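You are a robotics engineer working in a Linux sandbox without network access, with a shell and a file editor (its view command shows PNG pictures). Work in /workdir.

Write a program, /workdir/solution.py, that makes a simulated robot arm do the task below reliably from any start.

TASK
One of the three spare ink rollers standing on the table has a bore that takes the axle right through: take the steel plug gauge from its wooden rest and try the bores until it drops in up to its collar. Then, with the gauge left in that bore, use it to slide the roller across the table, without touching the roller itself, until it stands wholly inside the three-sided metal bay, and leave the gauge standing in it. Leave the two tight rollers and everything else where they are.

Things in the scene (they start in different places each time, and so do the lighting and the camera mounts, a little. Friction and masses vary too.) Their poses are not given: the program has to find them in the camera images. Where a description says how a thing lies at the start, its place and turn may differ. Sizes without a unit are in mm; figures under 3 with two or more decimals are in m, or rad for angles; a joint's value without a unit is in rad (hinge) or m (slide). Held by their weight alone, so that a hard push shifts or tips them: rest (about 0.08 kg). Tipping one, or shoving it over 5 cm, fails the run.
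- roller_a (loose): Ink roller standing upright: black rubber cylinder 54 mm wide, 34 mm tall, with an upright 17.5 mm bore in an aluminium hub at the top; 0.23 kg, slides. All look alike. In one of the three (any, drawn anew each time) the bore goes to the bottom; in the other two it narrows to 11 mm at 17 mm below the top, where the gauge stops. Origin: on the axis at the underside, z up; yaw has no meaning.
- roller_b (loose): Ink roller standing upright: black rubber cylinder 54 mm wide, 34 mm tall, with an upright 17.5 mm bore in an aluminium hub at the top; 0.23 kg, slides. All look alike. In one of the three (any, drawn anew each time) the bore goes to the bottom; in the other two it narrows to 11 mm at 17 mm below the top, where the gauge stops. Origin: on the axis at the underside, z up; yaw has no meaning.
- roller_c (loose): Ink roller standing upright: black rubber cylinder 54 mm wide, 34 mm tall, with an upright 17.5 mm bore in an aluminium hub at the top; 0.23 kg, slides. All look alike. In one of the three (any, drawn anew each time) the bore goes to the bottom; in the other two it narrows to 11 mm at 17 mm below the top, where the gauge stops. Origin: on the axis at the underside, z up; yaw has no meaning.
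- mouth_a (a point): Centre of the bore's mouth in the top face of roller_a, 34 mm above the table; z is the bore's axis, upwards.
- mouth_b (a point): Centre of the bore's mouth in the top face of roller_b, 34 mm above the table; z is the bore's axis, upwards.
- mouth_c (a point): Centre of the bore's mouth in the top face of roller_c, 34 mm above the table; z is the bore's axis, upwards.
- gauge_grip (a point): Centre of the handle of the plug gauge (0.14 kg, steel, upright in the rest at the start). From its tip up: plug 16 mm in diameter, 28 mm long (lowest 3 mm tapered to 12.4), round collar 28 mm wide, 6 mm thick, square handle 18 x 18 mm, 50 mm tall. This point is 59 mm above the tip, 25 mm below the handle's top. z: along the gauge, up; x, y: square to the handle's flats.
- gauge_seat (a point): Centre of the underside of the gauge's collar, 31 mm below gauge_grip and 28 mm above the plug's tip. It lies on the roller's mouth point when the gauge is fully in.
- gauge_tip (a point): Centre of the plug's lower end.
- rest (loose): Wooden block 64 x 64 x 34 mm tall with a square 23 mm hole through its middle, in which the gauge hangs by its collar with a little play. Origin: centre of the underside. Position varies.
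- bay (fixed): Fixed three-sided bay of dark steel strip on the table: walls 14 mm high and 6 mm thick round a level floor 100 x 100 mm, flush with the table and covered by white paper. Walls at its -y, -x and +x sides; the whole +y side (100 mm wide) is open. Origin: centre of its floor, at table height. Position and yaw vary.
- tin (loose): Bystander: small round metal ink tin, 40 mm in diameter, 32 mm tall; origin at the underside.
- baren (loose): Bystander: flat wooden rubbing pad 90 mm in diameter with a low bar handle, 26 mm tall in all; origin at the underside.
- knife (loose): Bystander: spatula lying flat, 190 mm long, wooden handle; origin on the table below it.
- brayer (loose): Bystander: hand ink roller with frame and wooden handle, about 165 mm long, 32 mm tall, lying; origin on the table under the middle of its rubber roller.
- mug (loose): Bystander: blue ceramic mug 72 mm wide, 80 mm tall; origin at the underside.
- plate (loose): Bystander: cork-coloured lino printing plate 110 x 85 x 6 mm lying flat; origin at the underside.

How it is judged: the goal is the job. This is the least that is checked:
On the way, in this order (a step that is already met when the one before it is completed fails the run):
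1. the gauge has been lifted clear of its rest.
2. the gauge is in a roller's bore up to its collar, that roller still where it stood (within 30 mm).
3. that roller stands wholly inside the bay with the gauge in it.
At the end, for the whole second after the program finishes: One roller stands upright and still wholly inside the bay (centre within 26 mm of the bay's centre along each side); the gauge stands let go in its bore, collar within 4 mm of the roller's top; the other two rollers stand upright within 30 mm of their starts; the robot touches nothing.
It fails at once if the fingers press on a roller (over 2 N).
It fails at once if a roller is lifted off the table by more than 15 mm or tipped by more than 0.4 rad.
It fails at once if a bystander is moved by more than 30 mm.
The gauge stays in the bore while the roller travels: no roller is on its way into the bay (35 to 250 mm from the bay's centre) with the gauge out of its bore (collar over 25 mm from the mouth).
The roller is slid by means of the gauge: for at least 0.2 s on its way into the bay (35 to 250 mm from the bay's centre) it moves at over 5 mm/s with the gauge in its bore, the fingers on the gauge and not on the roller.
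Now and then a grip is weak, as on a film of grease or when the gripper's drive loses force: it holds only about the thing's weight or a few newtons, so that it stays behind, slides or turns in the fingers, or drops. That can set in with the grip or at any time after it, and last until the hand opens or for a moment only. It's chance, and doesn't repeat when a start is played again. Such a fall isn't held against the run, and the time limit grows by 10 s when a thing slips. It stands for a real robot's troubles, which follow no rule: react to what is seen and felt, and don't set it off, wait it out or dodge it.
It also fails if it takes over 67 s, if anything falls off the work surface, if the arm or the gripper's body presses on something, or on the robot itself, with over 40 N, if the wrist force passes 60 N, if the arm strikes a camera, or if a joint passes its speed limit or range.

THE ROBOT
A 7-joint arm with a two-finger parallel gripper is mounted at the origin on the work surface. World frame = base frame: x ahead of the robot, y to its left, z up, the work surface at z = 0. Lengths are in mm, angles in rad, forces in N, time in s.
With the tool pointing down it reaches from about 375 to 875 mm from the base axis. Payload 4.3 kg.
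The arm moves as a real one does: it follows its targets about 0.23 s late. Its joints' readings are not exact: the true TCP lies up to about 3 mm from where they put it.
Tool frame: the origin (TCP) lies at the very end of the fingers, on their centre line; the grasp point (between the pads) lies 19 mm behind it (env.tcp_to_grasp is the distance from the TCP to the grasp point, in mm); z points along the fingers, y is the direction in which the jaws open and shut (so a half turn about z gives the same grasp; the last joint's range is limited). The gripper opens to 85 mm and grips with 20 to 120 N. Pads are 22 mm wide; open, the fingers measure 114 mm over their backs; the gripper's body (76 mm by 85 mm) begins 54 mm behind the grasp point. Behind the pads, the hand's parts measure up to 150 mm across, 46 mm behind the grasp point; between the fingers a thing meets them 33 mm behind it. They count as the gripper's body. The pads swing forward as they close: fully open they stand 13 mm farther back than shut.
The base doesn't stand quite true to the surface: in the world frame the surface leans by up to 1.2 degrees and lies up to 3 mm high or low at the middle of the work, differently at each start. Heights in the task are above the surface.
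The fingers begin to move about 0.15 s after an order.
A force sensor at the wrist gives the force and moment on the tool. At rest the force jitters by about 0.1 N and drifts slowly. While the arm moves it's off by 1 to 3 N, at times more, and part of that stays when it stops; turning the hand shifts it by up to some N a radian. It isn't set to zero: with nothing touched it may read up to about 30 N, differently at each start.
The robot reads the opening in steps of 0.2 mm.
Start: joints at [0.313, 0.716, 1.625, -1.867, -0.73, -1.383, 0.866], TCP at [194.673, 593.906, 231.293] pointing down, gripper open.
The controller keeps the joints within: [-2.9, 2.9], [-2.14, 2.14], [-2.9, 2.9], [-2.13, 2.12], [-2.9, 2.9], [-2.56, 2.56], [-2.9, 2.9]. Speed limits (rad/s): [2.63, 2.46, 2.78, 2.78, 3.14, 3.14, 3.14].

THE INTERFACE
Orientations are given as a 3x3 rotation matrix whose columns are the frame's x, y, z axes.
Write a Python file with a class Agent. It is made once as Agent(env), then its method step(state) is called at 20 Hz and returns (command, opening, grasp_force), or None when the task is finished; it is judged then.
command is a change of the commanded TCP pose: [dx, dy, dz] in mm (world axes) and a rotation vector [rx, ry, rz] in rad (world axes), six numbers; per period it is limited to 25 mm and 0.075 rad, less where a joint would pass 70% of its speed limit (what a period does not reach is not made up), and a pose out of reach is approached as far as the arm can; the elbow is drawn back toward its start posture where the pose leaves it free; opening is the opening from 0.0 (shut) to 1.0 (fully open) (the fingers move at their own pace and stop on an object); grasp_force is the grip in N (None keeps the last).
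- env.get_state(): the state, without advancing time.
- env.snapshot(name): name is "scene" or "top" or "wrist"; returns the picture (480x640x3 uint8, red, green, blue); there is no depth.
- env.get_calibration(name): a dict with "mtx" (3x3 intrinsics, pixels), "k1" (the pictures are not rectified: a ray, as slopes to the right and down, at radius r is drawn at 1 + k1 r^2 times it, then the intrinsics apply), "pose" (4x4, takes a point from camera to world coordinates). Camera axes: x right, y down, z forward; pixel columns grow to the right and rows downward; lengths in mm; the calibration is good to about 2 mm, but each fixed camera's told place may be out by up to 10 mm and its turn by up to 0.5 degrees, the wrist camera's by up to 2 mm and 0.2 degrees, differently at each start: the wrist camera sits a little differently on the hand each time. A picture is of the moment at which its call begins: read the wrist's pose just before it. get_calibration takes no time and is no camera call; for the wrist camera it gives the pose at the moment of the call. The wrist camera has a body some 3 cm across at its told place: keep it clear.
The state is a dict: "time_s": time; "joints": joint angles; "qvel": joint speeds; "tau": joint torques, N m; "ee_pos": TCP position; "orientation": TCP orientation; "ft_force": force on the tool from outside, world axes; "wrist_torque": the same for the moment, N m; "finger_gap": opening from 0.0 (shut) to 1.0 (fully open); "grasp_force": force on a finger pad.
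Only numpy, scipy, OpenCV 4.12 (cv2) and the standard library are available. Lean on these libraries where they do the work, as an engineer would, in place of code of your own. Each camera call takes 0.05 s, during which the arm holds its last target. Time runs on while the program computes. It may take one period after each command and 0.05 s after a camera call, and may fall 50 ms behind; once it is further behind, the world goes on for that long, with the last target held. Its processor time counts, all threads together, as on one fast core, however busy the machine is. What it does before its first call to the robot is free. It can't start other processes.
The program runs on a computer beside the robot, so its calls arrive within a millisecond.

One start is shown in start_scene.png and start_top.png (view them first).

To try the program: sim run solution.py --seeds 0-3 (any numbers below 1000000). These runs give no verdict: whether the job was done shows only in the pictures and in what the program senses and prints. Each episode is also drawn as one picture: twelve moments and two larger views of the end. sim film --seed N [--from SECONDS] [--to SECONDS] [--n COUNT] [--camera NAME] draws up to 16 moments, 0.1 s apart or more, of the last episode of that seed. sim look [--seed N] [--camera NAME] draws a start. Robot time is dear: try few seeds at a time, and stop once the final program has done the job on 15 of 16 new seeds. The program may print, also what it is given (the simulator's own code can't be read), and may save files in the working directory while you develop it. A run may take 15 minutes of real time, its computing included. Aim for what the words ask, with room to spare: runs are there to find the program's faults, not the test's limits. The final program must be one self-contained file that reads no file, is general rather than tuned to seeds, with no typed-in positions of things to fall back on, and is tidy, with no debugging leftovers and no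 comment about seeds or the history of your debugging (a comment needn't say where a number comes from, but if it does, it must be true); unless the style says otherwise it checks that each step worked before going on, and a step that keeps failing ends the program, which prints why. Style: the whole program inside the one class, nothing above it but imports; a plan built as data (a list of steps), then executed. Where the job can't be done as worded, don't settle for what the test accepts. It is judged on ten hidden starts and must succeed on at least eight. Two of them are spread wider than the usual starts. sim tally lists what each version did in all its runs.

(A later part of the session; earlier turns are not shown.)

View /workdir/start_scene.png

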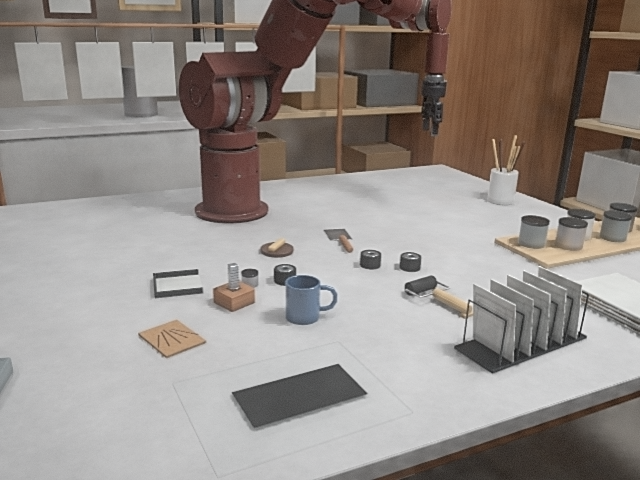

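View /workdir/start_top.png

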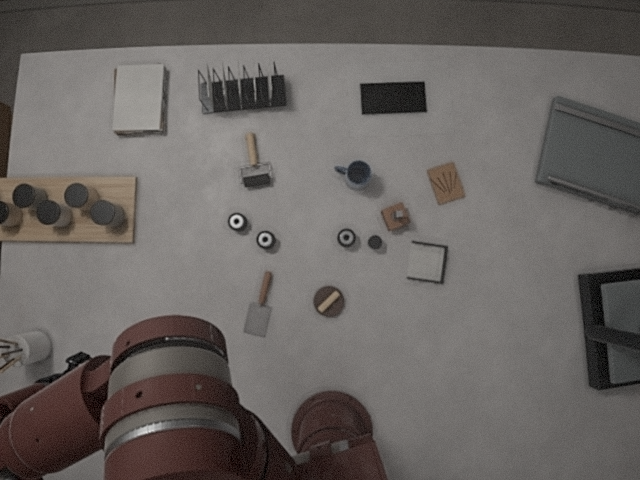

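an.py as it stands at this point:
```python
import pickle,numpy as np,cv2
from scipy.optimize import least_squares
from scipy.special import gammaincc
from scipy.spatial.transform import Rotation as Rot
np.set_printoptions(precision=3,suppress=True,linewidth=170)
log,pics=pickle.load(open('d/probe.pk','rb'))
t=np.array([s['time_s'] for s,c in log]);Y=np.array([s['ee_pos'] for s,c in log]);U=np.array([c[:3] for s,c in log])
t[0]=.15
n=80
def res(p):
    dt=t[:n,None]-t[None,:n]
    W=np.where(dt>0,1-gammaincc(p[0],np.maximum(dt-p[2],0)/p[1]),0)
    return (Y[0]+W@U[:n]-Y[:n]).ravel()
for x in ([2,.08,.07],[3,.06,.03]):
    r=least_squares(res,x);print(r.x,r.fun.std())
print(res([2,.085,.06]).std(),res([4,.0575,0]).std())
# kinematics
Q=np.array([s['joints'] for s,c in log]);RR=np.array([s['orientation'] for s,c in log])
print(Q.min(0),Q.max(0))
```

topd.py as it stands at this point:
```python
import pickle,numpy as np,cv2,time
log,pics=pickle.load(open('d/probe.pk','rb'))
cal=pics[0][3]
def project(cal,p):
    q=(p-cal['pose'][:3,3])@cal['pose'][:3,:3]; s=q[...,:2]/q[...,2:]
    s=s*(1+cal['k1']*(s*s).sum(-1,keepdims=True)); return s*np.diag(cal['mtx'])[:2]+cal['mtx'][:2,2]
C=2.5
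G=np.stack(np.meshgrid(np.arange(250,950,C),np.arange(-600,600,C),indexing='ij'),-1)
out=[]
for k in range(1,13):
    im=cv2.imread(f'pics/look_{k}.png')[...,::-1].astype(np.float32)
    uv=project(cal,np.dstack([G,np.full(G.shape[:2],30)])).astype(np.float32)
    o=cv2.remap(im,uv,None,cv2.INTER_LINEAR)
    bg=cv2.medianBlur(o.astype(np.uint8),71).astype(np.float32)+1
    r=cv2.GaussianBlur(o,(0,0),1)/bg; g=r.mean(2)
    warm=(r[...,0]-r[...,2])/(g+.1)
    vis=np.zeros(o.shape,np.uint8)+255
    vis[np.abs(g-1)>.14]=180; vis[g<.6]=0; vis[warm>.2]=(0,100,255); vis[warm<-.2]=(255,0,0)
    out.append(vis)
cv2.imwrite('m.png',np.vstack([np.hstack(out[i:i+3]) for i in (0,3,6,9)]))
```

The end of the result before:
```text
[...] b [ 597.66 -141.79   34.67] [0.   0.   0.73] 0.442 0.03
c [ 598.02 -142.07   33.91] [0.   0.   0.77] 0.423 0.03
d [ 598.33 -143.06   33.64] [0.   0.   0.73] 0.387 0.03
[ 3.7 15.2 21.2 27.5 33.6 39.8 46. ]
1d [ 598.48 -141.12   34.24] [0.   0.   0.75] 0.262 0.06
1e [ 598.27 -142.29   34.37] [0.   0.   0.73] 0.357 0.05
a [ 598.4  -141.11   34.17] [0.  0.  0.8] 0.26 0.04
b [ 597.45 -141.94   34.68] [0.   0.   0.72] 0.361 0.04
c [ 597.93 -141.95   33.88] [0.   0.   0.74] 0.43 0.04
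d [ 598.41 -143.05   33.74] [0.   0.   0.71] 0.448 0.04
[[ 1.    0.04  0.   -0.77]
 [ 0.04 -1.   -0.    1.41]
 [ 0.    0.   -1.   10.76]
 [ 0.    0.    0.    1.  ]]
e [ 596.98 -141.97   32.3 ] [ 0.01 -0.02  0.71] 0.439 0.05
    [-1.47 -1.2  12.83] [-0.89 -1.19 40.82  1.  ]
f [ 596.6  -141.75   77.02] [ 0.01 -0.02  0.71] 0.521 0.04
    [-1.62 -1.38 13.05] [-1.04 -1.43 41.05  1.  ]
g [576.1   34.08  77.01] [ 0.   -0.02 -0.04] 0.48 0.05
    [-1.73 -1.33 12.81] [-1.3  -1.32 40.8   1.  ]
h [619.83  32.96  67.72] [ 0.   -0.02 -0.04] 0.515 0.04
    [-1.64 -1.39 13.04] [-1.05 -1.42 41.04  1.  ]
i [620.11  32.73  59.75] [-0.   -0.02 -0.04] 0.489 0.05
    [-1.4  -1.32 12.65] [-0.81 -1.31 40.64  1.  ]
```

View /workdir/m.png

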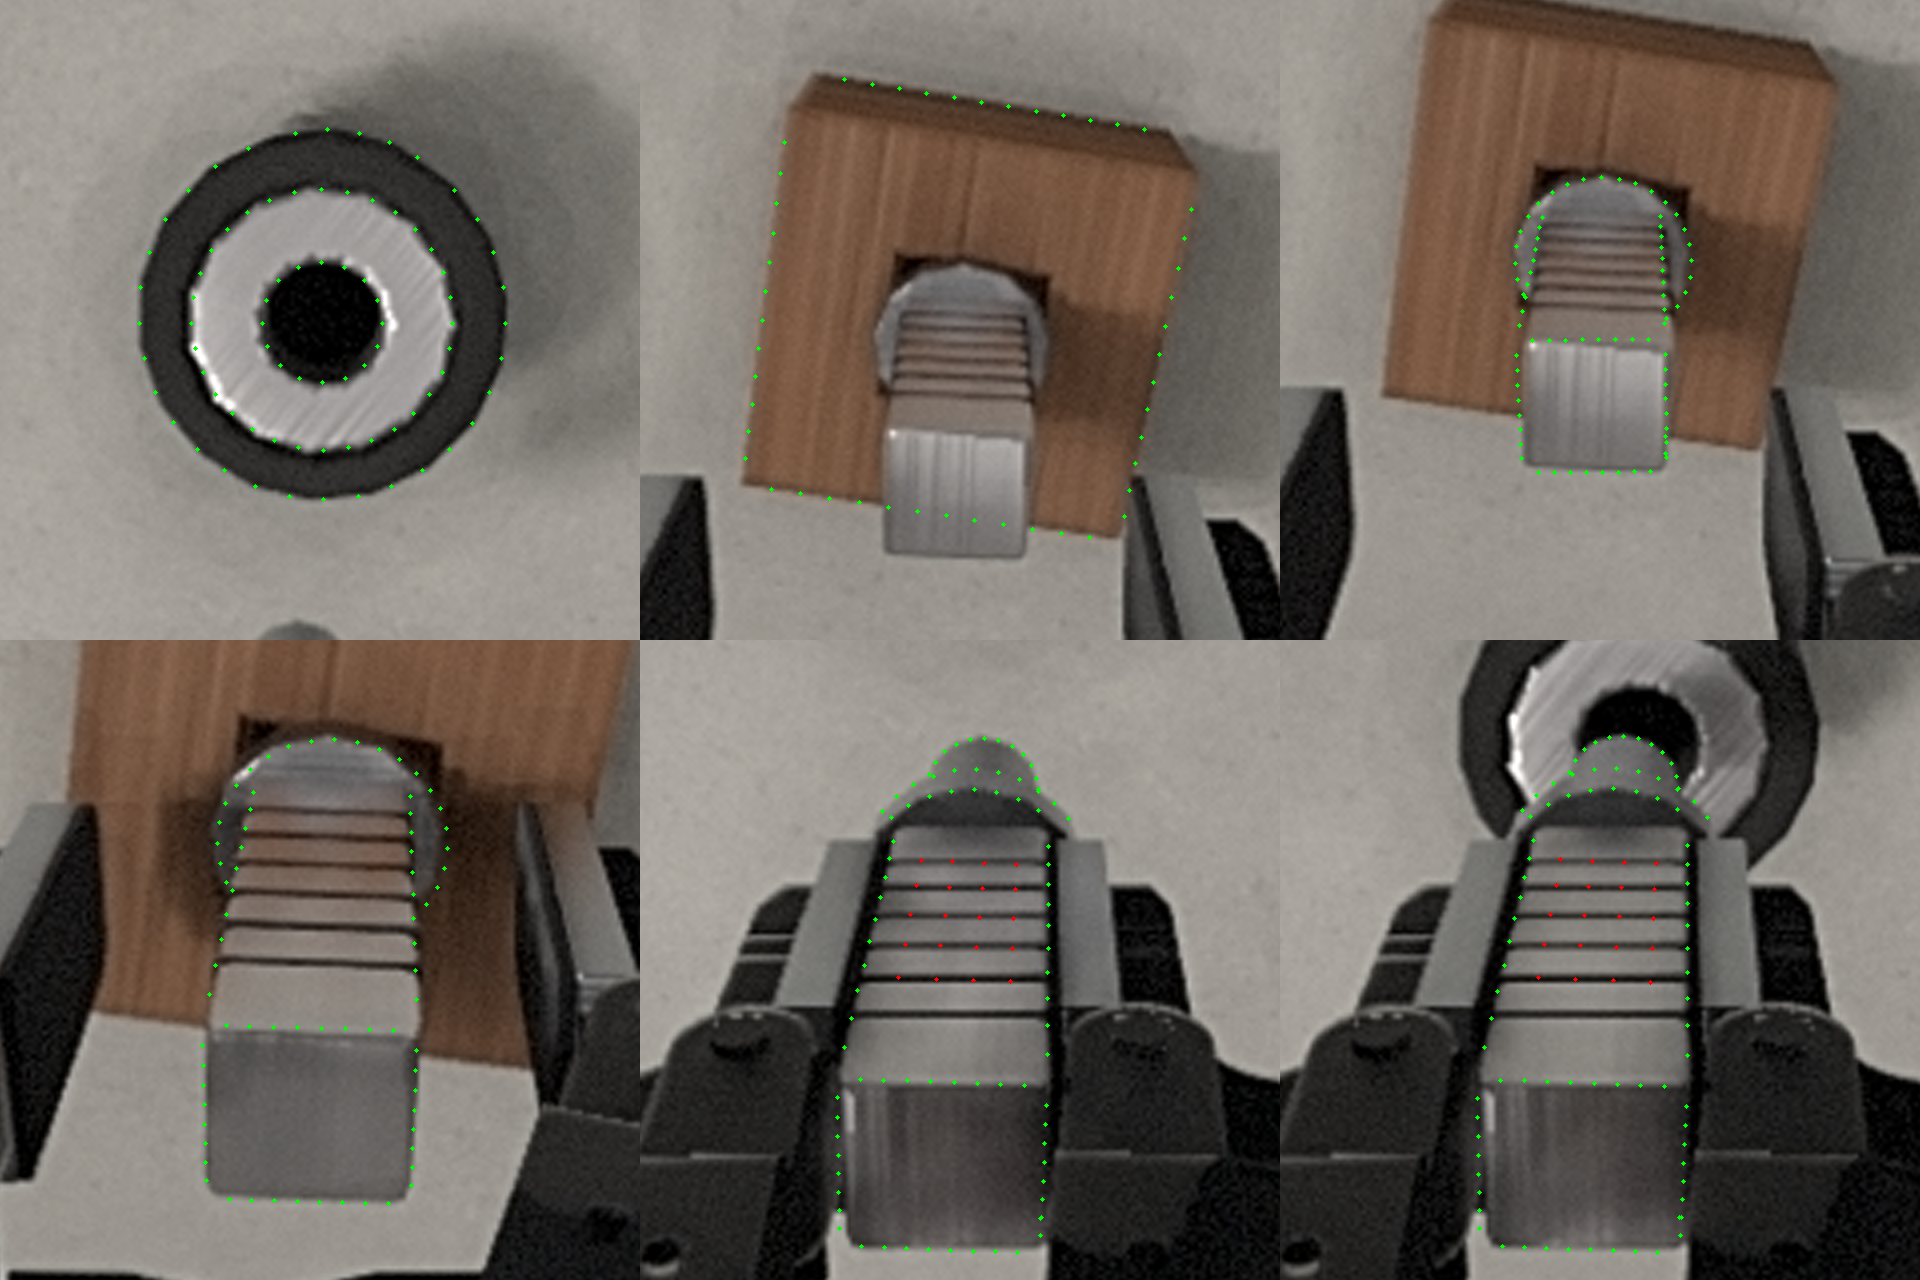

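```bash
cd /workdir; cat > solution.py <<'E'
import cv2
import numpy as np
from scipy import ndimage, sparse
from scipy.sparse.csgraph import dijkstra
from scipy.spatial.transform import Rotation, Slerp


class Agent:
    """Finds the through-bored roller with the plug gauge and slides it into the bay.

    Lengths are in mm and poses are 4x4 matrices. A roller's and the rest's origin is the
    middle of the top face, the gauge's is the underside of its collar. Every step of the
    plan is a generator that yields one arm command per control period.
    """

    class Failed(Exception):
        """A step did not work."""

    PERIOD = 0.05
    TRIES = 4
    HEIGHT = 34.0                       # of the rollers and of the rest
    ROLLER_RADIUS = 27.0
    PLUG, TIGHT_DEPTH = 28.0, 17.0
    GROOVES = (16, 22, 28, 34, 40, 46)  # dark rings on the handle, above the seat
    TCP_ABOVE_SEAT = 10.5
    HOVER = 20.0                        # air under the plug's tip while it is carried
    GRIP_FORCE, TOUCH_FORCE, JAM_FORCE = 80.0, 4.0, 18.0
    OPEN, FULL_GAP = 0.55, 85.0
    FAST, CARRY, SLIDE, CREEP = 280.0, 170.0, 75.0, 12.0
    TURN_RATE = 1.0
    CELL = 2.5                          # of the table map
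    DOWN = np.diag([1.0, -1.0, -1.0, 1.0])
    EITHER, DARK_INSIDE, BRIGHT_INSIDE, GROOVE, WOOD_INSIDE = 0, 1, -1, 2, 3

    def __init__(self, env):
        self.env = env
        self.rng = np.random.default_rng(0)
        self.grid = np.stack(np.meshgrid(np.arange(200, 950, self.CELL),
                                         np.arange(-600, 600, self.CELL), indexing="ij"), -1)
        self.state = env.get_state()
        self.target = self.hand()
        self.mount = np.linalg.inv(env.get_calibration("wrist")["pose"]) @ self.hand()
        self.sent = []
        self.opening = self.OPEN
        self.rollers = ["roller 1", "roller 2", "roller 3"]
        self.poses = {}
        self.tight = []
        self.through = None             # the roller whose bore took the gauge
        self.socket = "rest"            # what the gauge last stood in
        self.grip = None                # the gauge in the tool frame while it is held
        self.ideal_grip = self.frame((0, 0, self.TCP_ABOVE_SEAT)) @ self.DOWN
        # Each step: its name, its action, and the step to go back to if it fails.
        self.plan = [
            ("map the table", self.map_table, "map the table"),
            ("measure the things", self.measure_things, "map the table"),
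            ("take the gauge", self.take_gauge, "take the gauge"),
            ("find the through bore", self.find_bore, "take the gauge"),
            ("slide the roller", self.slide_roller, "take the gauge"),
            ("let go", self.let_go, "let go"),
            ("check the result", self.check_result, "take the gauge"),
        ]
        self.commands = self.execute()

    def step(self, state):
        self.state = state
        command = next(self.commands, None)
        return None if command is None else (command, self.opening, self.GRIP_FORCE)

    def execute(self):
        names = [name for name, _, _ in self.plan]
        failures = dict.fromkeys(names, 0)
        index = 0
        while index < len(self.plan):
            name, action, back_to = self.plan[index]
            try:
                yield from action()
                index += 1
            except self.Failed as reason:
                failures[name] += 1
                if failures[name] == self.TRIES:
                    print(f"giving up: '{name}' failed {self.TRIES} times, last: {reason}")
                    return
                print(f"{self.state['time_s']:.1f} s: '{name}' failed: {reason}")
                index = names.index(back_to)
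        print(f"{self.state['time_s']:.1f} s: done, {self.through} stands in the bay")

    def require(self, condition, reason):
        if not condition:
            raise self.Failed(reason)

    # ---- Steps of the plan ----

    def map_table(self):
        """Find everything roughly in the top camera's picture."""
        yield from self.wait(self.PERIOD)
        self.top = self.look("top", frames=3)
        shade, warmth = self.table_map(self.HEIGHT)
        radius = np.hypot(*self.stencil(35))
        hub = (radius > 9) & (radius < 19) | (radius > 27)
        found = {}
        taken = []
        for name in self.rollers:
            found[name] = self.match(name, shade, lambda yaw: hub, [0], self.HEIGHT, taken)
            taken.append(found[name])
        found["rest"] = self.match("rest", np.clip(warmth, 0, 0.3), self.rest_stencil,
                                   np.radians(range(0, 90, 10)), self.HEIGHT, taken)
        found["bay"] = self.match("bay", np.clip(self.table_map(8)[0], 0.6, 1), self.bay_stencil,
                                  np.radians(range(0, 360, 6)), 0, taken)
        found["tin"] = self.match("tin", shade + np.abs(warmth), lambda yaw: radius > 20, [0],
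                                  32, taken + [found["rest"]], least=0)
        self.rough = found

    def measure_things(self):
        """Measure each thing with the wrist camera, and fit the table's plane to them."""
        things = sorted(self.rollers, key=lambda name: -self.rough[name][1, 3])
        view, shift = None, np.zeros(3)
        for name in things + ["tin", "bay", "rest"]:
            guess = self.frame(shift) @ self.rough[name]
            column, row = (0, 0) if view is None else self.project(view, guess[:3, 3])
            if name == "rest" or not (150 < column < 480 and 70 < row < 250):
                spot = guess[:2, 3] * max(1 - 25 / np.hypot(*guess[:2, 3]), 560 / np.hypot(*guess[:2, 3]))
                yield from self.move(self.upright((*spot, 190)) @ self.DOWN, self.FAST)
                yield from self.wait(0.3)
                view = self.look()
            pose, quality = self.fit_thing(view, name, guess, 9)
            self.require(quality > 0.3 or name == "tin", f"the {name} is not where it seemed")
            self.poses[name] = pose if quality > 0.3 else guess
            if name in self.rollers:
                shift = pose[:3, 3] - self.rough[name][:3, 3]
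        marks = things + ["bay", "rest"]
        exact, rough = (np.array([poses[name][:3, 3] for name in marks])
                        for poses in (self.poses, self.rough))
        self.to_top = cv2.estimateAffinePartial2D(exact[:, :2].copy(), rough[:, :2].copy(),
                                                  ransacReprojThreshold=15)[0]
        self.require(self.to_top is not None, "the two cameras disagree")
        places, heights = exact[:, :2] - exact[:, :2].mean(0), exact[:, 2] - rough[:, 2]
        self.slope = np.linalg.solve(places.T @ places + 80 ** 2 * np.eye(2), places.T @ heights)

    def take_gauge(self):
        """Grip the gauge afresh where it stands; lift it unless it is in the through bore."""
        if self.grip is not None:
            yield from self.set_down()
        yield from self.open_and_rise()
        gauge = yield from self.find_standing_gauge()
        yield from self.move(self.frame((0, 0, 58)) @ gauge @ np.linalg.inv(self.ideal_grip), self.CARRY)
        yield from self.settle(1.0)
        yield from self.move(gauge @ np.linalg.inv(self.ideal_grip), 90, self.force_guard())
        yield from self.settle(0.7)
        yield from self.close()
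        self.grip = self.ideal_grip
        self.see_grip(self.look())
        self.first_grip = self.grip
        self.ideal_grip = self.frame((0, self.grip[1, 3], self.TCP_ABOVE_SEAT)) @ self.DOWN
        if self.socket != self.through:
            yield from self.lift_out()

    def find_bore(self):
        """Try the bores, nearest first, until the gauge drops in up to its collar."""
        while self.through is None or self.socket != self.through:
            left = [name for name in self.rollers if name not in self.tight]
            if not left:
                self.tight = []
                raise self.Failed("every bore stopped the gauge")
            name = self.through or self.nearest(left)
            depth = yield from self.insert(name)
            print(f"{self.state['time_s']:.1f} s: the gauge goes {depth:.1f} mm into {name}")
            if depth > (self.PLUG + self.TIGHT_DEPTH) / 2:
                self.through = name
            elif depth > self.TIGHT_DEPTH - 5:
                self.tight.append(name)
            self.require(not self.slipped(), "the gauge has slipped in the fingers")
            if name != self.through:
                yield from self.lift_out()
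                self.require(name in self.tight, "the gauge missed the bore")

    def slide_roller(self):
        """Push the roller along a free path, the pads' faces square to the way it goes."""
        path = self.plan_path()
        tangent = ndimage.gaussian_filter1d(np.gradient(path, axis=0), 4, axis=0, mode="nearest")
        bearings = np.arctan2(path[:, 1], path[:, 0])
        yaws = np.clip(np.unwrap(np.arctan2(tangent[:, 0], -tangent[:, 1])[::-1])[::-1],
                       bearings - 1.5, bearings + 1.5)
        porch = np.argmax(np.linalg.norm(path - path[-1], axis=1) < 120)
        for leg in (slice(0, porch + 1), slice(porch, None)):
            if len(path[leg]) < 2:
                continue
            start = self.gauge()[:3, 3]
            heights = start[2] + 1.2 + (path[leg] - start[:2]) @ self.slope
            route = [self.upright((*spot, z), yaw) @ np.linalg.inv(self.grip)
                     for spot, z, yaw in zip(path[leg], heights, yaws[leg])]
            yield from self.follow(route, self.SLIDE, self.slide_guard())
            yield from self.wait(0.3)
            self.require((yield from self.press(10)), "the collar does not meet the roller")

    def let_go(self):
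        yield from self.open_and_rise()
        self.require(self.gap() > 35, "the fingers did not open")

    def check_result(self):
        """See that the roller stands in the bay with the gauge in it."""
        view = yield from self.look_at(self.poses[self.through], 30, 85)
        roller, roller_seen = self.fit_thing(view, self.through, self.poses[self.through], 4)
        self.require(roller_seen > 0.25, "the roller is not to be seen in the bay")
        self.poses[self.through] = roller
        offset = self.carry(np.linalg.inv(self.poses["bay"]), roller[:3, 3])[:2]
        self.require(np.abs(offset).max() < 16, "the roller is not wholly inside the bay")
        gauge, gauge_seen = self.fit_standing_gauge(view, roller, 0)
        self.require(gauge_seen > 0.2 and gauge[2, 3] - roller[2, 3] < 4, "the gauge is not seated")

    # ---- Handling the gauge ----

    def gauge(self):
        return self.hand() @ self.grip

    def gap(self):
        return self.state["finger_gap"] * self.FULL_GAP

    def nearest(self, names):
        return min(names, key=lambda name: np.linalg.norm(self.poses[name][:2, 3] - self.hand()[:2, 3]))

    def close(self):
        self.opening = 0.0
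        yield from self.wait(0.4)
        for _ in range(20):
            before = self.gap()
            yield from self.wait(0.1)
            if abs(self.gap() - before) < 0.3:
                break
        self.require(14 < self.gap() < 21, "the fingers did not close on the handle's flats")

    def open_and_rise(self):
        self.opening, self.grip = self.OPEN, None
        if self.gap() < 40:
            yield from self.wait(0.6)
        rise = self.poses[self.socket][2, 3] + 80 - self.target[2, 3]
        if rise > 0:
            yield from self.move(self.frame((0, 0, rise)) @ self.target, self.CARRY)

    def find_standing_gauge(self):
        """The pose of the gauge in its socket, turned to the flats that suit the arm best."""
        name = self.socket
        view = yield from self.look_at(self.poses[name], 10, 85)
        socket, quality = self.fit_thing(view, name, self.poses[name], 6)
        self.require(quality > 0.25, f"the {name} is not where it was")
        self.poses[name] = socket
        raised = [0] if name in ("rest", self.through) else [0, self.PLUG - self.TIGHT_DEPTH]
        gauge, quality = max((self.fit_standing_gauge(view, socket, z) for z in raised),
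                             key=lambda result: result[1])
        self.require(quality > 0.2, f"the gauge is not in the {name}")
        bearing = np.arctan2(gauge[1, 3], gauge[0, 3])
        yaw = bearing + (self.yaw(gauge) - bearing + np.pi / 4) % (np.pi / 2) - np.pi / 4
        gauge = self.upright(gauge[:3, 3], yaw)
        view = yield from self.look_at(gauge, 0, 70, yaw)
        gauge, quality = self.fit(view, self.standing_edges, gauge, (1.5, 1.5, 0.7, 0, 0, 0.08), 1.2)
        self.require(quality > 0.2, "the gauge is not to be seen from above")
        return gauge

    def lift_out(self):
        rise = self.poses[self.socket][2, 3] + self.PLUG + self.HOVER - self.gauge()[2, 3]
        yield from self.move(self.frame((0, 0, rise)) @ self.target, 70, self.hold_guard)
        yield from self.wait(0.2)
        self.see_grip(self.look())
        self.require(not self.slipped(), "the gauge slipped as it was lifted")

    def insert(self, name):
        """Lower the plug into a socket until it stops; returns how deep it went."""
        mouth = self.poses[name]
        hover = self.PLUG + self.HOVER
        goal = self.upright(mouth[:3, 3]) @ self.frame((-20, 0, hover)) @ np.linalg.inv(self.grip)
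        route = [goal]
        if self.mug_near(self.target[:2, 3], goal[:2, 3]):
            route = [self.frame((0, 0, 45)) @ pose for pose in (self.target, goal)] + route
        for pose in route:
            yield from self.move(pose, self.CARRY, self.hold_guard)
        yield from self.wait(0.3)
        view = self.look()
        self.socket = name
        self.see_grip(view)
        mouth, quality = self.fit_thing(view, name, mouth, 4)
        self.require(quality > 0.25, f"{name} is not where it was")
        self.poses[name] = mouth
        above = self.upright(mouth[:3, 3] + (0, 0, self.PLUG + 5)) @ np.linalg.inv(self.grip)
        yield from self.move(above, 90, self.hold_guard)
        yield from self.settle(0.4)
        self.require((yield from self.press(self.PLUG + 10)), "the gauge met nothing")
        self.see_grip(self.look())
        return mouth[2, 3] + self.PLUG - self.gauge()[2, 3]

    def set_down(self):
        """Stand a gauge that is badly held in its socket, so that it can be gripped anew."""
        yield from self.wait(0.3)
        if self.gap() > 14:
            yield from self.press(self.target[2, 3] - self.poses[self.socket][2, 3] - 7, 2 * self.CREEP)

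    def see_grip(self, view, search=True):
        """Measure how the gauge sits in the fingers."""
        self.hold_guard()
        hand = view["pose"] @ self.mount
        starts = [self.grip]
        if search:
            starts += [self.frame((0, 0, slide)) @ self.ideal_grip for slide in (-4, 6, 12, 18, 24, 30)]
        pose, quality = max((self.fit(view, self.held_edges(hand @ start, hand), hand @ start,
                                      (1.5, 1.2, 1.5, 0, 0.03, 0), 1.2) for start in starts),
                            key=lambda result: result[1])
        self.require(quality > 0.3, "the gauge is not in its place between the fingers")
        self.grip = np.linalg.inv(hand) @ pose

    def slipped(self):
        change = np.linalg.inv(self.first_grip) @ self.grip
        return np.linalg.norm(change[:3, 3]) > 3 or abs(change[0, 2]) > 0.06

    def hold_guard(self):
        self.require(14 < self.gap() < 22, "the fingers have lost the gauge")

    def force_guard(self):
        unloaded = self.state["ft_force"].copy()
        return lambda: self.require(np.linalg.norm(self.state["ft_force"] - unloaded) < self.JAM_FORCE,
                                    "the hand has run into something")

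    def slide_guard(self):
        """Watches the grip and the force, and returns how far to ease the collar off the roller."""
        unloaded, jam_guard = self.state["ft_force"][2], self.force_guard()
        looked, ease = self.state["time_s"], 0.0

        def guard():
            nonlocal looked, ease
            self.poses[self.through] = self.frame(self.gauge()[:3, 3])
            self.hold_guard()
            jam_guard()
            if self.state["time_s"] > looked + 0.5:
                looked = self.state["time_s"]
                self.see_grip(self.look(), search=False)
                self.require(not self.slipped(), "the gauge has slipped in the fingers")
            if self.state["ft_force"][2] - unloaded > self.TOUCH_FORCE:
                ease += 0.3
            return ease
        return guard

    # ---- Moving the arm ----

    def hand(self):
        pose = self.frame(self.state["ee_pos"])
        pose[:3, :3] = self.state["orientation"]
        return pose

    def servo(self, target):
        """One period's command: the target's change plus a share of what the arm has lost."""
        now = self.state["time_s"]
        self.sent = [(time, command) for time, command in self.sent if now - time < 0.8]
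        under_way = sum(command * np.interp(now - time, (0.15, 0.2, 0.25, 0.35, 0.5, 0.8),
                                            (1, 0.44, 0.28, 0.135, 0.05, 0))
                        for time, command in self.sent)
        lost = self.difference(self.target, self.hand()) - under_way
        command = self.difference(target, self.target) + 0.25 * lost
        self.target = target
        self.sent.append((now, command))
        return command

    def wait(self, seconds):
        for _ in range(round(seconds / self.PERIOD)):
            yield self.servo(self.target)

    def settle(self, tolerance):
        calm = 0
        for _ in range(50):
            error = self.difference(self.target, self.hand())
            calm = calm + 1 if np.linalg.norm(error[:2]) < tolerance and abs(error[2]) < 1 else 0
            if calm == 3:
                return
            yield self.servo(self.target)
        self.require(np.linalg.norm(error[:3]) < 3, "the arm does not reach its place")

    def move(self, goal, speed, guard=None):
        yield from self.follow([goal], speed, guard)

    def follow(self, route, speed, guard=None):
        """Run through poses with a soft start and stop; a guard may stop or raise the hand."""
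        route = np.array([self.target, *route])
        steps = np.array([self.difference(b, a) for a, b in zip(route, route[1:])])
        times = np.maximum(np.linalg.norm(steps[:, :3], axis=1) / speed,
                           np.linalg.norm(steps[:, 3:], axis=1) / self.TURN_RATE)
        times = np.r_[0, np.cumsum(times + 1e-6)]
        rates = np.convolve(np.ones(int(times[-1] / self.PERIOD) + 1), np.ones(6))
        turns = Slerp(times, Rotation.from_matrix(route[:, :3, :3]))
        for time in np.cumsum(rates) / rates.sum() * times[-1]:
            try:
                rise = guard and guard() or 0
            except self.Failed:
                yield self.servo(self.hand())
                raise
            place = [np.interp(time, times, route[:, axis, 3]) for axis in range(3)]
            yield self.servo(self.frame(np.add(place, (0, 0, rise)), turns(time).as_rotvec()))

    def press(self, distance, speed=CREEP):
        """Creep down until something is touched, then unload; returns whether it was."""
        unloaded = self.state["ft_force"][2]
        for _ in range(int(distance / speed / self.PERIOD) + 4):
            load = self.state["ft_force"][2] - unloaded
            if load > self.TOUCH_FORCE:
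                touch = self.target.copy()
                touch[2, 3] = self.hand()[2, 3] + 0.5
                yield self.servo(touch)
                yield from self.wait(0.3)
                return True
            yield self.servo(self.frame((0, 0, -speed * self.PERIOD)) @ self.target)
        return False

    def look_at(self, pose, back, above, yaw=None):
        """A wrist picture with the TCP above a thing and drawn back from it."""
        goal = self.upright(pose[:3, 3], yaw) @ self.frame((-back, 0, above)) @ self.DOWN
        yield from self.move(goal, self.FAST)
        yield from self.wait(0.3)
        return self.look()

    # ---- The table map and the roller's path ----

    def table_map(self, height, to_top=None):
        """Brightness and red-blue tint against the bare table, on the grid at a given height."""
        spots = self.grid if to_top is None else self.grid @ to_top[:, :2].T + to_top[:, 2]
        pixels = self.project(self.top, np.dstack([spots, np.full(spots.shape[:2], height)]))
        image = cv2.remap(self.top["image"], pixels, None, cv2.INTER_LINEAR, borderMode=cv2.BORDER_REPLICATE)
        ratio = cv2.GaussianBlur(image, (0, 0), 0.8) / np.maximum(cv2.medianBlur(image.astype(np.uint8), 71), 1)
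        shade = ratio.mean(2)
        return np.minimum(shade, 1.2), (ratio[..., 0] - ratio[..., 2]) / (shade + 0.1)

    def stencil(self, half, yaw=0):
        x, y = np.meshgrid(*[np.arange(-half, half + 1, self.CELL)] * 2, indexing="ij")
        return x * np.cos(yaw) + y * np.sin(yaw), y * np.cos(yaw) - x * np.sin(yaw)

    def rest_stencil(self, yaw):
        size = np.abs(self.stencil(50, yaw)).max(0)
        return (size > 11) & (size < 33)

    def bay_stencil(self, yaw):
        x, y = self.stencil(80, yaw)
        return ~((np.maximum(np.abs(x), -y) > 48) & (np.maximum(np.abs(x), -y) < 58) & (y < 50))

    def match(self, name, image, stencil, yaws, height, taken, least=0.45):
        """The pose at which a stencil fits the map best, within reach and clear of taken poses."""
        allowed = np.abs(np.linalg.norm(self.grid, axis=2) - 610) < 265
        for pose in taken:
            allowed &= np.linalg.norm(self.grid - pose[:2, 3], axis=2) > 45
        best = (-1, None)
        for yaw in yaws:
            template = np.float32(stencil(yaw))
            padded = np.pad(np.float32(image), len(template) // 2, mode="edge")
            padded += 0.06 * (-1.0) ** np.add.outer(*map(np.arange, padded.shape)) * np.ptp(padded)
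            score = cv2.matchTemplate(padded, template, cv2.TM_CCOEFF_NORMED) * allowed
            if score.max() > best[0]:
                best = score.max(), self.upright((*self.grid.reshape(-1, 2)[score.argmax()], height), yaw)
        self.require(best[0] > least, f"the top camera shows no {name}")
        return best[1]

    def mug_near(self, start, end):
        blue = self.grid[ndimage.binary_opening(self.table_map(70, self.to_top)[1] < -0.15)]
        line = np.linspace(start, end, 30)
        return bool(np.any(np.linalg.norm(blue[:, None] - line, axis=2) < 55))

    def obstacles(self):
        """Masks of the map with their weights: sure things, then what may be mere shadow."""
        shade, warmth = self.table_map(20, self.to_top)
        local = {name: self.carry(np.linalg.inv(pose), np.dstack([self.grid, 0 * shade]))[..., :2]
                 for name, pose in {**self.poses, self.through: self.start_pose}.items()}
        away = {name: np.linalg.norm(offsets, axis=2) for name, offsets in local.items()}
        rubber = np.median(shade[np.abs(away[self.through] - 23) < 2])
        x, y = np.moveaxis(local["bay"], 2, 0)
        wall = np.maximum(np.abs(x), -y)
        explained = (wall < 66) & (y < 58) | (away["tin"] < 26)
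        sure = (wall > 50) & (wall < 56) & (y < 50) | (away["tin"] < 20)
        sure |= np.abs(local["rest"]).max(2) < 32
        for name in self.rollers:
            explained |= away[name] < 38
            if name != self.through:
                sure |= away[name] < self.ROLLER_RADIUS
        sure |= ndimage.binary_opening((np.abs(warmth) > 0.2) | (shade < rubber + 0.05)) & ~explained
        sure |= ndimage.binary_dilation(ndimage.binary_opening(warmth < -0.15) & ~explained, iterations=6)
        unsure = ndimage.binary_opening(np.abs(shade - 1) > 0.14) & ~explained
        return (sure, 1.0), (unsure, 0.03)

    def plan_path(self):
        """The cheapest way to the bay's centre: short, in easy reach and wide of everything."""
        reach = np.linalg.norm(self.grid, axis=2)
        cost = 1 + (np.maximum(np.abs(reach - 640) - 150, 0) / 25) ** 2
        gaps = []
        for mask, weight in self.obstacles():
            gaps.append(ndimage.distance_transform_edt(~mask) * self.CELL - self.ROLLER_RADIUS)
            cost += weight * 80 * np.exp(-np.maximum(gaps[-1], -15 if weight == 1 else 0) / 6)
        cost, spots, gap = cost[::2, ::2], self.grid[::2, ::2].reshape(-1, 2), gaps[0][::2, ::2].ravel()
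        cells = np.arange(cost.size).reshape(cost.shape)
        origins = cells[2:-2, 2:-2].ravel()
        hops = [(i, j) for i in range(-2, 3) for j in range(-2, 3) if np.gcd(i, j) == 1]
        ends = np.concatenate([origins + i * cost.shape[1] + j for i, j in hops])
        origins, lengths = np.tile(origins, len(hops)), np.repeat(np.hypot(*np.transpose(hops)), len(origins))
        graph = sparse.csr_matrix((lengths * (cost.flat[origins] + cost.flat[ends]), (origins, ends)),
                                  (cost.size, cost.size))
        start, goal = self.gauge()[:2, 3], self.poses["bay"][:2, 3]
        cell, last = (np.linalg.norm(spots - spot, axis=1).argmin() for spot in (start, goal))
        onward = dijkstra(graph, indices=last, return_predecessors=True)[1]
        chain = [cell]
        while onward[chain[-1]] >= 0:
            chain.append(onward[chain[-1]])
        self.require(chain[-1] == last and gap[chain[3:]].min(initial=0) > -8, "there is no free way into the bay")
        path = np.vstack([start, spots[chain[1:-1]], goal])
        run = np.r_[0, np.cumsum(np.linalg.norm(np.diff(path, axis=0), axis=1))]
        even = np.linspace(0, run[-1], int(run[-1] / 5) + 2)
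        path = np.column_stack([np.interp(even, run, axis) for axis in path.T])
        padded = np.pad(path, ((12, 12), (0, 0)), mode="reflect", reflect_type="odd")
        return ndimage.gaussian_filter1d(padded, 2.5, axis=0)[12:-12]

    # ---- Fitting edge models to pictures ----

    def look(self, camera="wrist", frames=1):
        view = dict(self.env.get_calibration(camera))
        view["image"] = sum(self.env.snapshot(camera).astype(np.float32) for _ in range(frames)) / frames
        return view

    def fit_thing(self, view, name, guess, spread):
        model, turn = {"rest": (self.rest_edges, 0.12), "bay": (self.bay_edges, 0.06),
                       "tin": (self.tin_edges, 0)}.get(name, (self.roller_edges, 0))
        return self.fit(view, model, guess, (spread, spread, spread / 2, 0, 0, turn), 3)

    def fit_standing_gauge(self, view, socket, raised):
        return max((self.fit(view, self.standing_edges, self.upright(socket[:3, 3] + (0, 0, raised), yaw),
                             (2, 2, 1, 0, 0, 0.15), 1.5) for yaw in np.arange(5) * np.pi / 10),
                   key=lambda result: result[1])

    def fit(self, view, model, pose, spread, blur):
        """Move a model from a guessed pose onto its edges in a picture; returns pose and quality.

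        `spread` is the guess's uncertainty along and about its own axes. A random search on the
        blurred picture finds the edges, and least squares on the sharp one pins them down.
        """
        spread = np.array(spread, float)
        free = spread > 0

        def place(points, moves):
            turns = Rotation.from_rotvec(moves[:, 3:]).as_matrix()
            return self.project(view, self.carry(pose, points @ turns.transpose(0, 2, 1) + moves[:, None, :3]))

        def edges_at(move):
            edges = model(self.carry(np.linalg.inv(pose @ self.frame(move[:3], move[3:])), view["pose"][:3, 3]))
            along = (place(edges[:, :3] + edges[:, 3:6], move[None]) - place(edges[:, :3], move[None]))[0]
            across = along[:, ::-1] * np.float32([-1, 1]) / (np.linalg.norm(along, axis=1, keepdims=True) + 1e-6)
            return edges[:, :3], across, edges[:, 6]

        for sigma in (blur, 0.7):
            if sigma not in view:
                view[sigma] = cv2.GaussianBlur(view["image"], (0, 0), sigma)
        move, cov = np.zeros(6), np.diag(spread ** 2)
        points, across, kind = edges_at(move)
        for count in (int(200 * blur), 150, 100, 100):
            moves = self.rng.multivariate_normal(move, cov, count) * free
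            contrast = self.contrast(view[blur], place(points, moves), across * (blur + 0.5), kind)
            score = (contrast / (contrast + 25)).mean(1) - 0.003 * ((moves[:, free] / spread[free]) ** 2).sum(1)
            best = moves[np.argsort(-score)[:count // 14]]
            cov = 0.7 * (best - move).T @ (best - move) / len(best)
            move = best.mean(0)
        points, across, kind = edges_at(move)
        nudges = np.diag(spread / 10)[free]
        for reach in (3, 2, 1.5, 1.5, 1.5):
            pixels = place(points, np.vstack([move, move + nudges]))
            shifts = np.linspace(-reach, reach, 25, dtype=np.float32)
            contrast = self.contrast(view[0.7], pixels[0] + shifts[:, None, None] * across, across * 1.1, kind)
            miss, peak = shifts[contrast.argmax(0)], contrast.max(0)
            weight = peak / (peak + 15) * (1 - (miss / reach) ** 2) ** 2
            slopes = ((pixels[1:] - pixels[0]) * across).sum(-1) * 10
            move[free] += spread[free] * np.linalg.solve(slopes * weight @ slopes.T + np.eye(len(slopes)),
                                                         slopes * weight @ miss - move[free] / spread[free])
        return pose @ self.frame(move[:3], move[3:]), weight.mean()

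    def contrast(self, image, pixels, across, kind):
        """How strongly each kind of edge shows at its pixel."""
        inner, middle, outer = (cv2.remap(image, pixels + k * across, None, cv2.INTER_LINEAR,
                                          borderMode=cv2.BORDER_REPLICATE) for k in (-1, 0, 1))
        step, grey = outer - inner, np.float32([1 / 3] * 3)
        return np.maximum(0, np.select(
            [kind == self.EITHER, kind == self.GROOVE, kind == self.WOOD_INSIDE],
            [np.sqrt(step ** 2 @ grey), (inner + outer - 2 * middle - np.abs(step) / 2) @ grey,
             2 * (step[..., 2] - step[..., 0])], kind * (step @ grey)))

    # An edge model lists, for an eye in the thing's frame, rows of (point, direction, kind).

    def roller_edges(self, eye):
        top, foot = (self.circle(26.6, z, self.DARK_INSIDE) for z in (0, -self.HEIGHT))
        near = top[:, :2] @ eye[:2] > 26.6 ** 2
        return np.vstack([self.circle(18.9, 0, self.BRIGHT_INSIDE), top[~near], foot[near],
                          self.circle(9, 0, self.DARK_INSIDE)[::2]])

    def tin_edges(self, eye):
        return self.circle(20, 0, self.EITHER)

    def rest_edges(self, eye):
        return self.outline([(32, 32), (-32, 32), (-32, -32), (32, -32)], -self.HEIGHT, 0, eye, self.WOOD_INSIDE)

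    def bay_edges(self, eye):
        corners = [(-56, 50), (-56, -56), (56, -56), (56, 50), (50, 50), (50, -50), (-50, -50), (-50, 50)]
        return self.outline(corners, 0, 14, eye, self.DARK_INSIDE)

    def standing_edges(self, eye):
        return self.gauge_edges(eye, lambda points: points[..., 2] < 1.6)

    def held_edges(self, gauge, hand):
        def behind_fingers(points):
            x, y, z = np.moveaxis(self.carry(np.linalg.inv(hand) @ gauge, points), -1, 0)
            return (np.abs(y - self.grip[1, 3]) > 9.5) & (z < 0) & (np.abs(x) < 12)
        return lambda eye: self.gauge_edges(eye, behind_fingers)

    def gauge_edges(self, eye, hidden):
        side = np.array([-eye[1], eye[0]]) / np.hypot(*eye[:2])
        edges = [self.circle(radius, z, self.EITHER) for radius, z in ((13.8, 6), (13.8, 0), (7.9, -25))]
        edges += [self.line((*side * s, -25), (*side * s, 0), self.EITHER, 6) for s in (-8, 8)]
        edges += [self.line((x, y, 6), (x, y, 56), self.EITHER, 10) for x in (-8.7, 8.7) for y in (-8.7, 8.7)]
        edges += [self.square(8.8, 55.8, self.EITHER, 8)]
        edges += [self.square(9, z, self.GROOVE, 4) for z in self.GROOVES]
        edges = np.vstack(edges)
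        rays = eye - edges[:, :3]
        rays /= np.linalg.norm(rays, axis=1, keepdims=True)
        points = edges[:, None, :3] + rays[:, None] * np.geomspace(1.5, 70, 16)[:, None]
        x, y, z = np.moveaxis(np.dstack([np.abs(points[..., :2]), points[..., 2]]), -1, 0)
        solid = ((np.hypot(x, y) < np.where(z > 0, 13.6, 7.7)) & (z > -25) & (z < 5.9)
                 | (np.maximum(x, y) < 8.65) & (z > 5) & (z < 55.7))
        return edges[~(solid | hidden(points)).any(1)]

    def outline(self, corners, foot, top, eye, kind):
        """The silhouette of an upright prism whose corners run anticlockwise."""
        edges = []
        for a, b in zip(np.roll(corners, 1, 0), np.array(corners)):
            z = foot if (b - a) @ (a[1] - eye[1], eye[0] - a[0]) > 0 else top
            edges.append(self.line((*a, z), (*b, z), kind, 2 + int(np.linalg.norm(b - a) / 6)))
        return np.vstack(edges)

    def square(self, half, z, kind, count):
        corners = [(half, half, z), (-half, half, z), (-half, -half, z), (half, -half, z)]
        return np.vstack([self.line(corners[i - 1], corners[i], kind, count) for i in range(4)])

    @staticmethod
    def line(start, end, kind, count):
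        along = np.subtract(end, start)
        points = np.linspace(start, end, count + 2)[1:-1]
        return np.hstack([points, np.tile([*along / np.linalg.norm(along), kind], (count, 1))])

    @staticmethod
    def circle(radius, z, kind):
        angles = np.linspace(0, 2 * np.pi, 32, endpoint=False)
        cos, sin, one = np.cos(angles), np.sin(angles), np.ones(32)
        return np.column_stack([radius * cos, radius * sin, z * one, -sin, cos, 0 * one, kind * one])

    # ---- Geometry ----

    @staticmethod
    def frame(position, turn=(0, 0, 0)):
        pose = np.eye(4)
        pose[:3, :3] = Rotation.from_rotvec(turn).as_matrix()
        pose[:3, 3] = position
        return pose

    def upright(self, position, yaw=None):
        """A pose with z up and x at a yaw, by default pointing away from the robot's base."""
        return self.frame(position, (0, 0, np.arctan2(position[1], position[0]) if yaw is None else yaw))

    @staticmethod
    def yaw(pose):
        return np.arctan2(pose[1, 0], pose[0, 0])

    @staticmethod
    def difference(pose, origin):
        turn = Rotation.from_matrix(pose[:3, :3] @ origin[:3, :3].T)
        return np.r_[pose[:3, 3] - origin[:3, 3], turn.as_rotvec()]

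    @staticmethod
    def carry(pose, points):
        return points @ pose[:3, :3].T + pose[:3, 3]

    @staticmethod
    def project(view, points):
        local = (points - view["pose"][:3, 3]) @ view["pose"][:3, :3]
        slopes = local[..., :2] / local[..., 2:]
        slopes *= 1 + view["k1"] * np.minimum((slopes ** 2).sum(-1, keepdims=True), 2)
        return np.float32(slopes * np.diag(view["mtx"])[:2] + view["mtx"][:2, 2])
E
python3 - <<'E'
s=open('/workdir/solution.py').read()
s=s.replace("{**self.poses, self.through: self.start_pose}","{**self.poses, self.through: self.starts[self.through]}")
s=s.replace('''        marks = things + ["bay", "rest"]
''','''        self.starts = dict(self.poses)
        marks = things + ["bay", "rest"]
''')
open('/workdir/solution.py','w').write(s)
E
cat > t3.py <<'E'
import pickle,numpy as np,cv2,time,sys,glob
from solution import Agent
np.set_printoptions(precision=0,suppress=True,linewidth=170)
log,pics=pickle.load(open('d/probe.pk','rb'))
class Env:
    def get_state(s): return log[0][0]
    def get_calibration(s,n): return pics[0][3]
    def snapshot(s,n): return s.im
out=[]
files=[f'pics/look_{k}.png' for k in range(1,13)] if len(sys.argv)<2 else sys.argv[1:]
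for f in files:
    e=Env(); e.im=cv2.imread(f)[...,::-1]; a=Agent(e); t=time.time()
    sc=[]; rq=a.require
    om=a.match
    list(a.map_table()); t=time.time()-t
    a.poses=dict(a.rough); a.starts=dict(a.rough); a.to_top=np.eye(3)[:2]
    im=cv2.remap(a.top['image'],a.project(a.top,np.dstack([a.grid,np.full(a.grid.shape[:2],20)])),None,1).astype(np.uint8)[...,::-1].copy()
    px=lambda p:np.round((p[...,1::-1]-[-600,200])/2.5).astype(np.int32)
    mg=[]
    for r in a.rollers:
        a.through=r; a.gauge=lambda:a.poses[r]
        t2=time.time();p=a.plan_path();t2=time.time()-t2; cv2.polylines(im,[px(p)],False,(0,255,0))
        (s,_),(u,_)=a.obstacles()
        from scipy import ndimage
        d=ndimage.distance_transform_edt(~s)*2.5-27; mg.append(d[px(p)[:,1],px(p)[:,0]].min())
    cv2.drawContours(im,cv2.findContours(np.uint8(s),1,1)[0],-1,(0,0,255))
    for n,p in a.rough.items(): cv2.putText(im,n[:2],tuple(px(p[:3,3]).tolist()),0,.4,(0,255,255))
    print(f,round(t,2),round(t2,2),np.array(mg)); out.append(cv2.resize(im[20:280,60:440],None,fx=1.5,fy=1.5))
while len(out)%3: out.append(out[0]*0)
cv2.imwrite('m.png',np.vstack([np.hstack(out[i:i+3]) for i in range(0,len(out),3)]))
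E
python3 t3.py
```

View /workdir/m.png

```text
pics/look_1.png 0.92 0.22 [21. 21. 21.]
pics/look_2.png 0.82 0.22 [19. 19. 19.]
pics/look_3.png 0.81 0.22 [22. 23. 23.]
pics/look_4.png 0.87 0.19 [22. 13. 13.]
pics/look_5.png 0.76 0.21 [22. 22. 22.]
pics/look_6.png 0.77 0.21 [22. 23. 23.]
pics/look_7.png 0.79 0.21 [26. 26. 26.]
pics/look_8.png 0.83 0.21 [23. 23. 23.]
pics/look_9.png 0.82 0.22 [12. 12. 22.]
pics/look_10.png 0.81 0.22 [22. 22. 22.]
pics/look_11.png 0.8 0.23 [13. 17. 13.]
pics/look_12.png 0.83 0.21 [21. 23. 23.]
```

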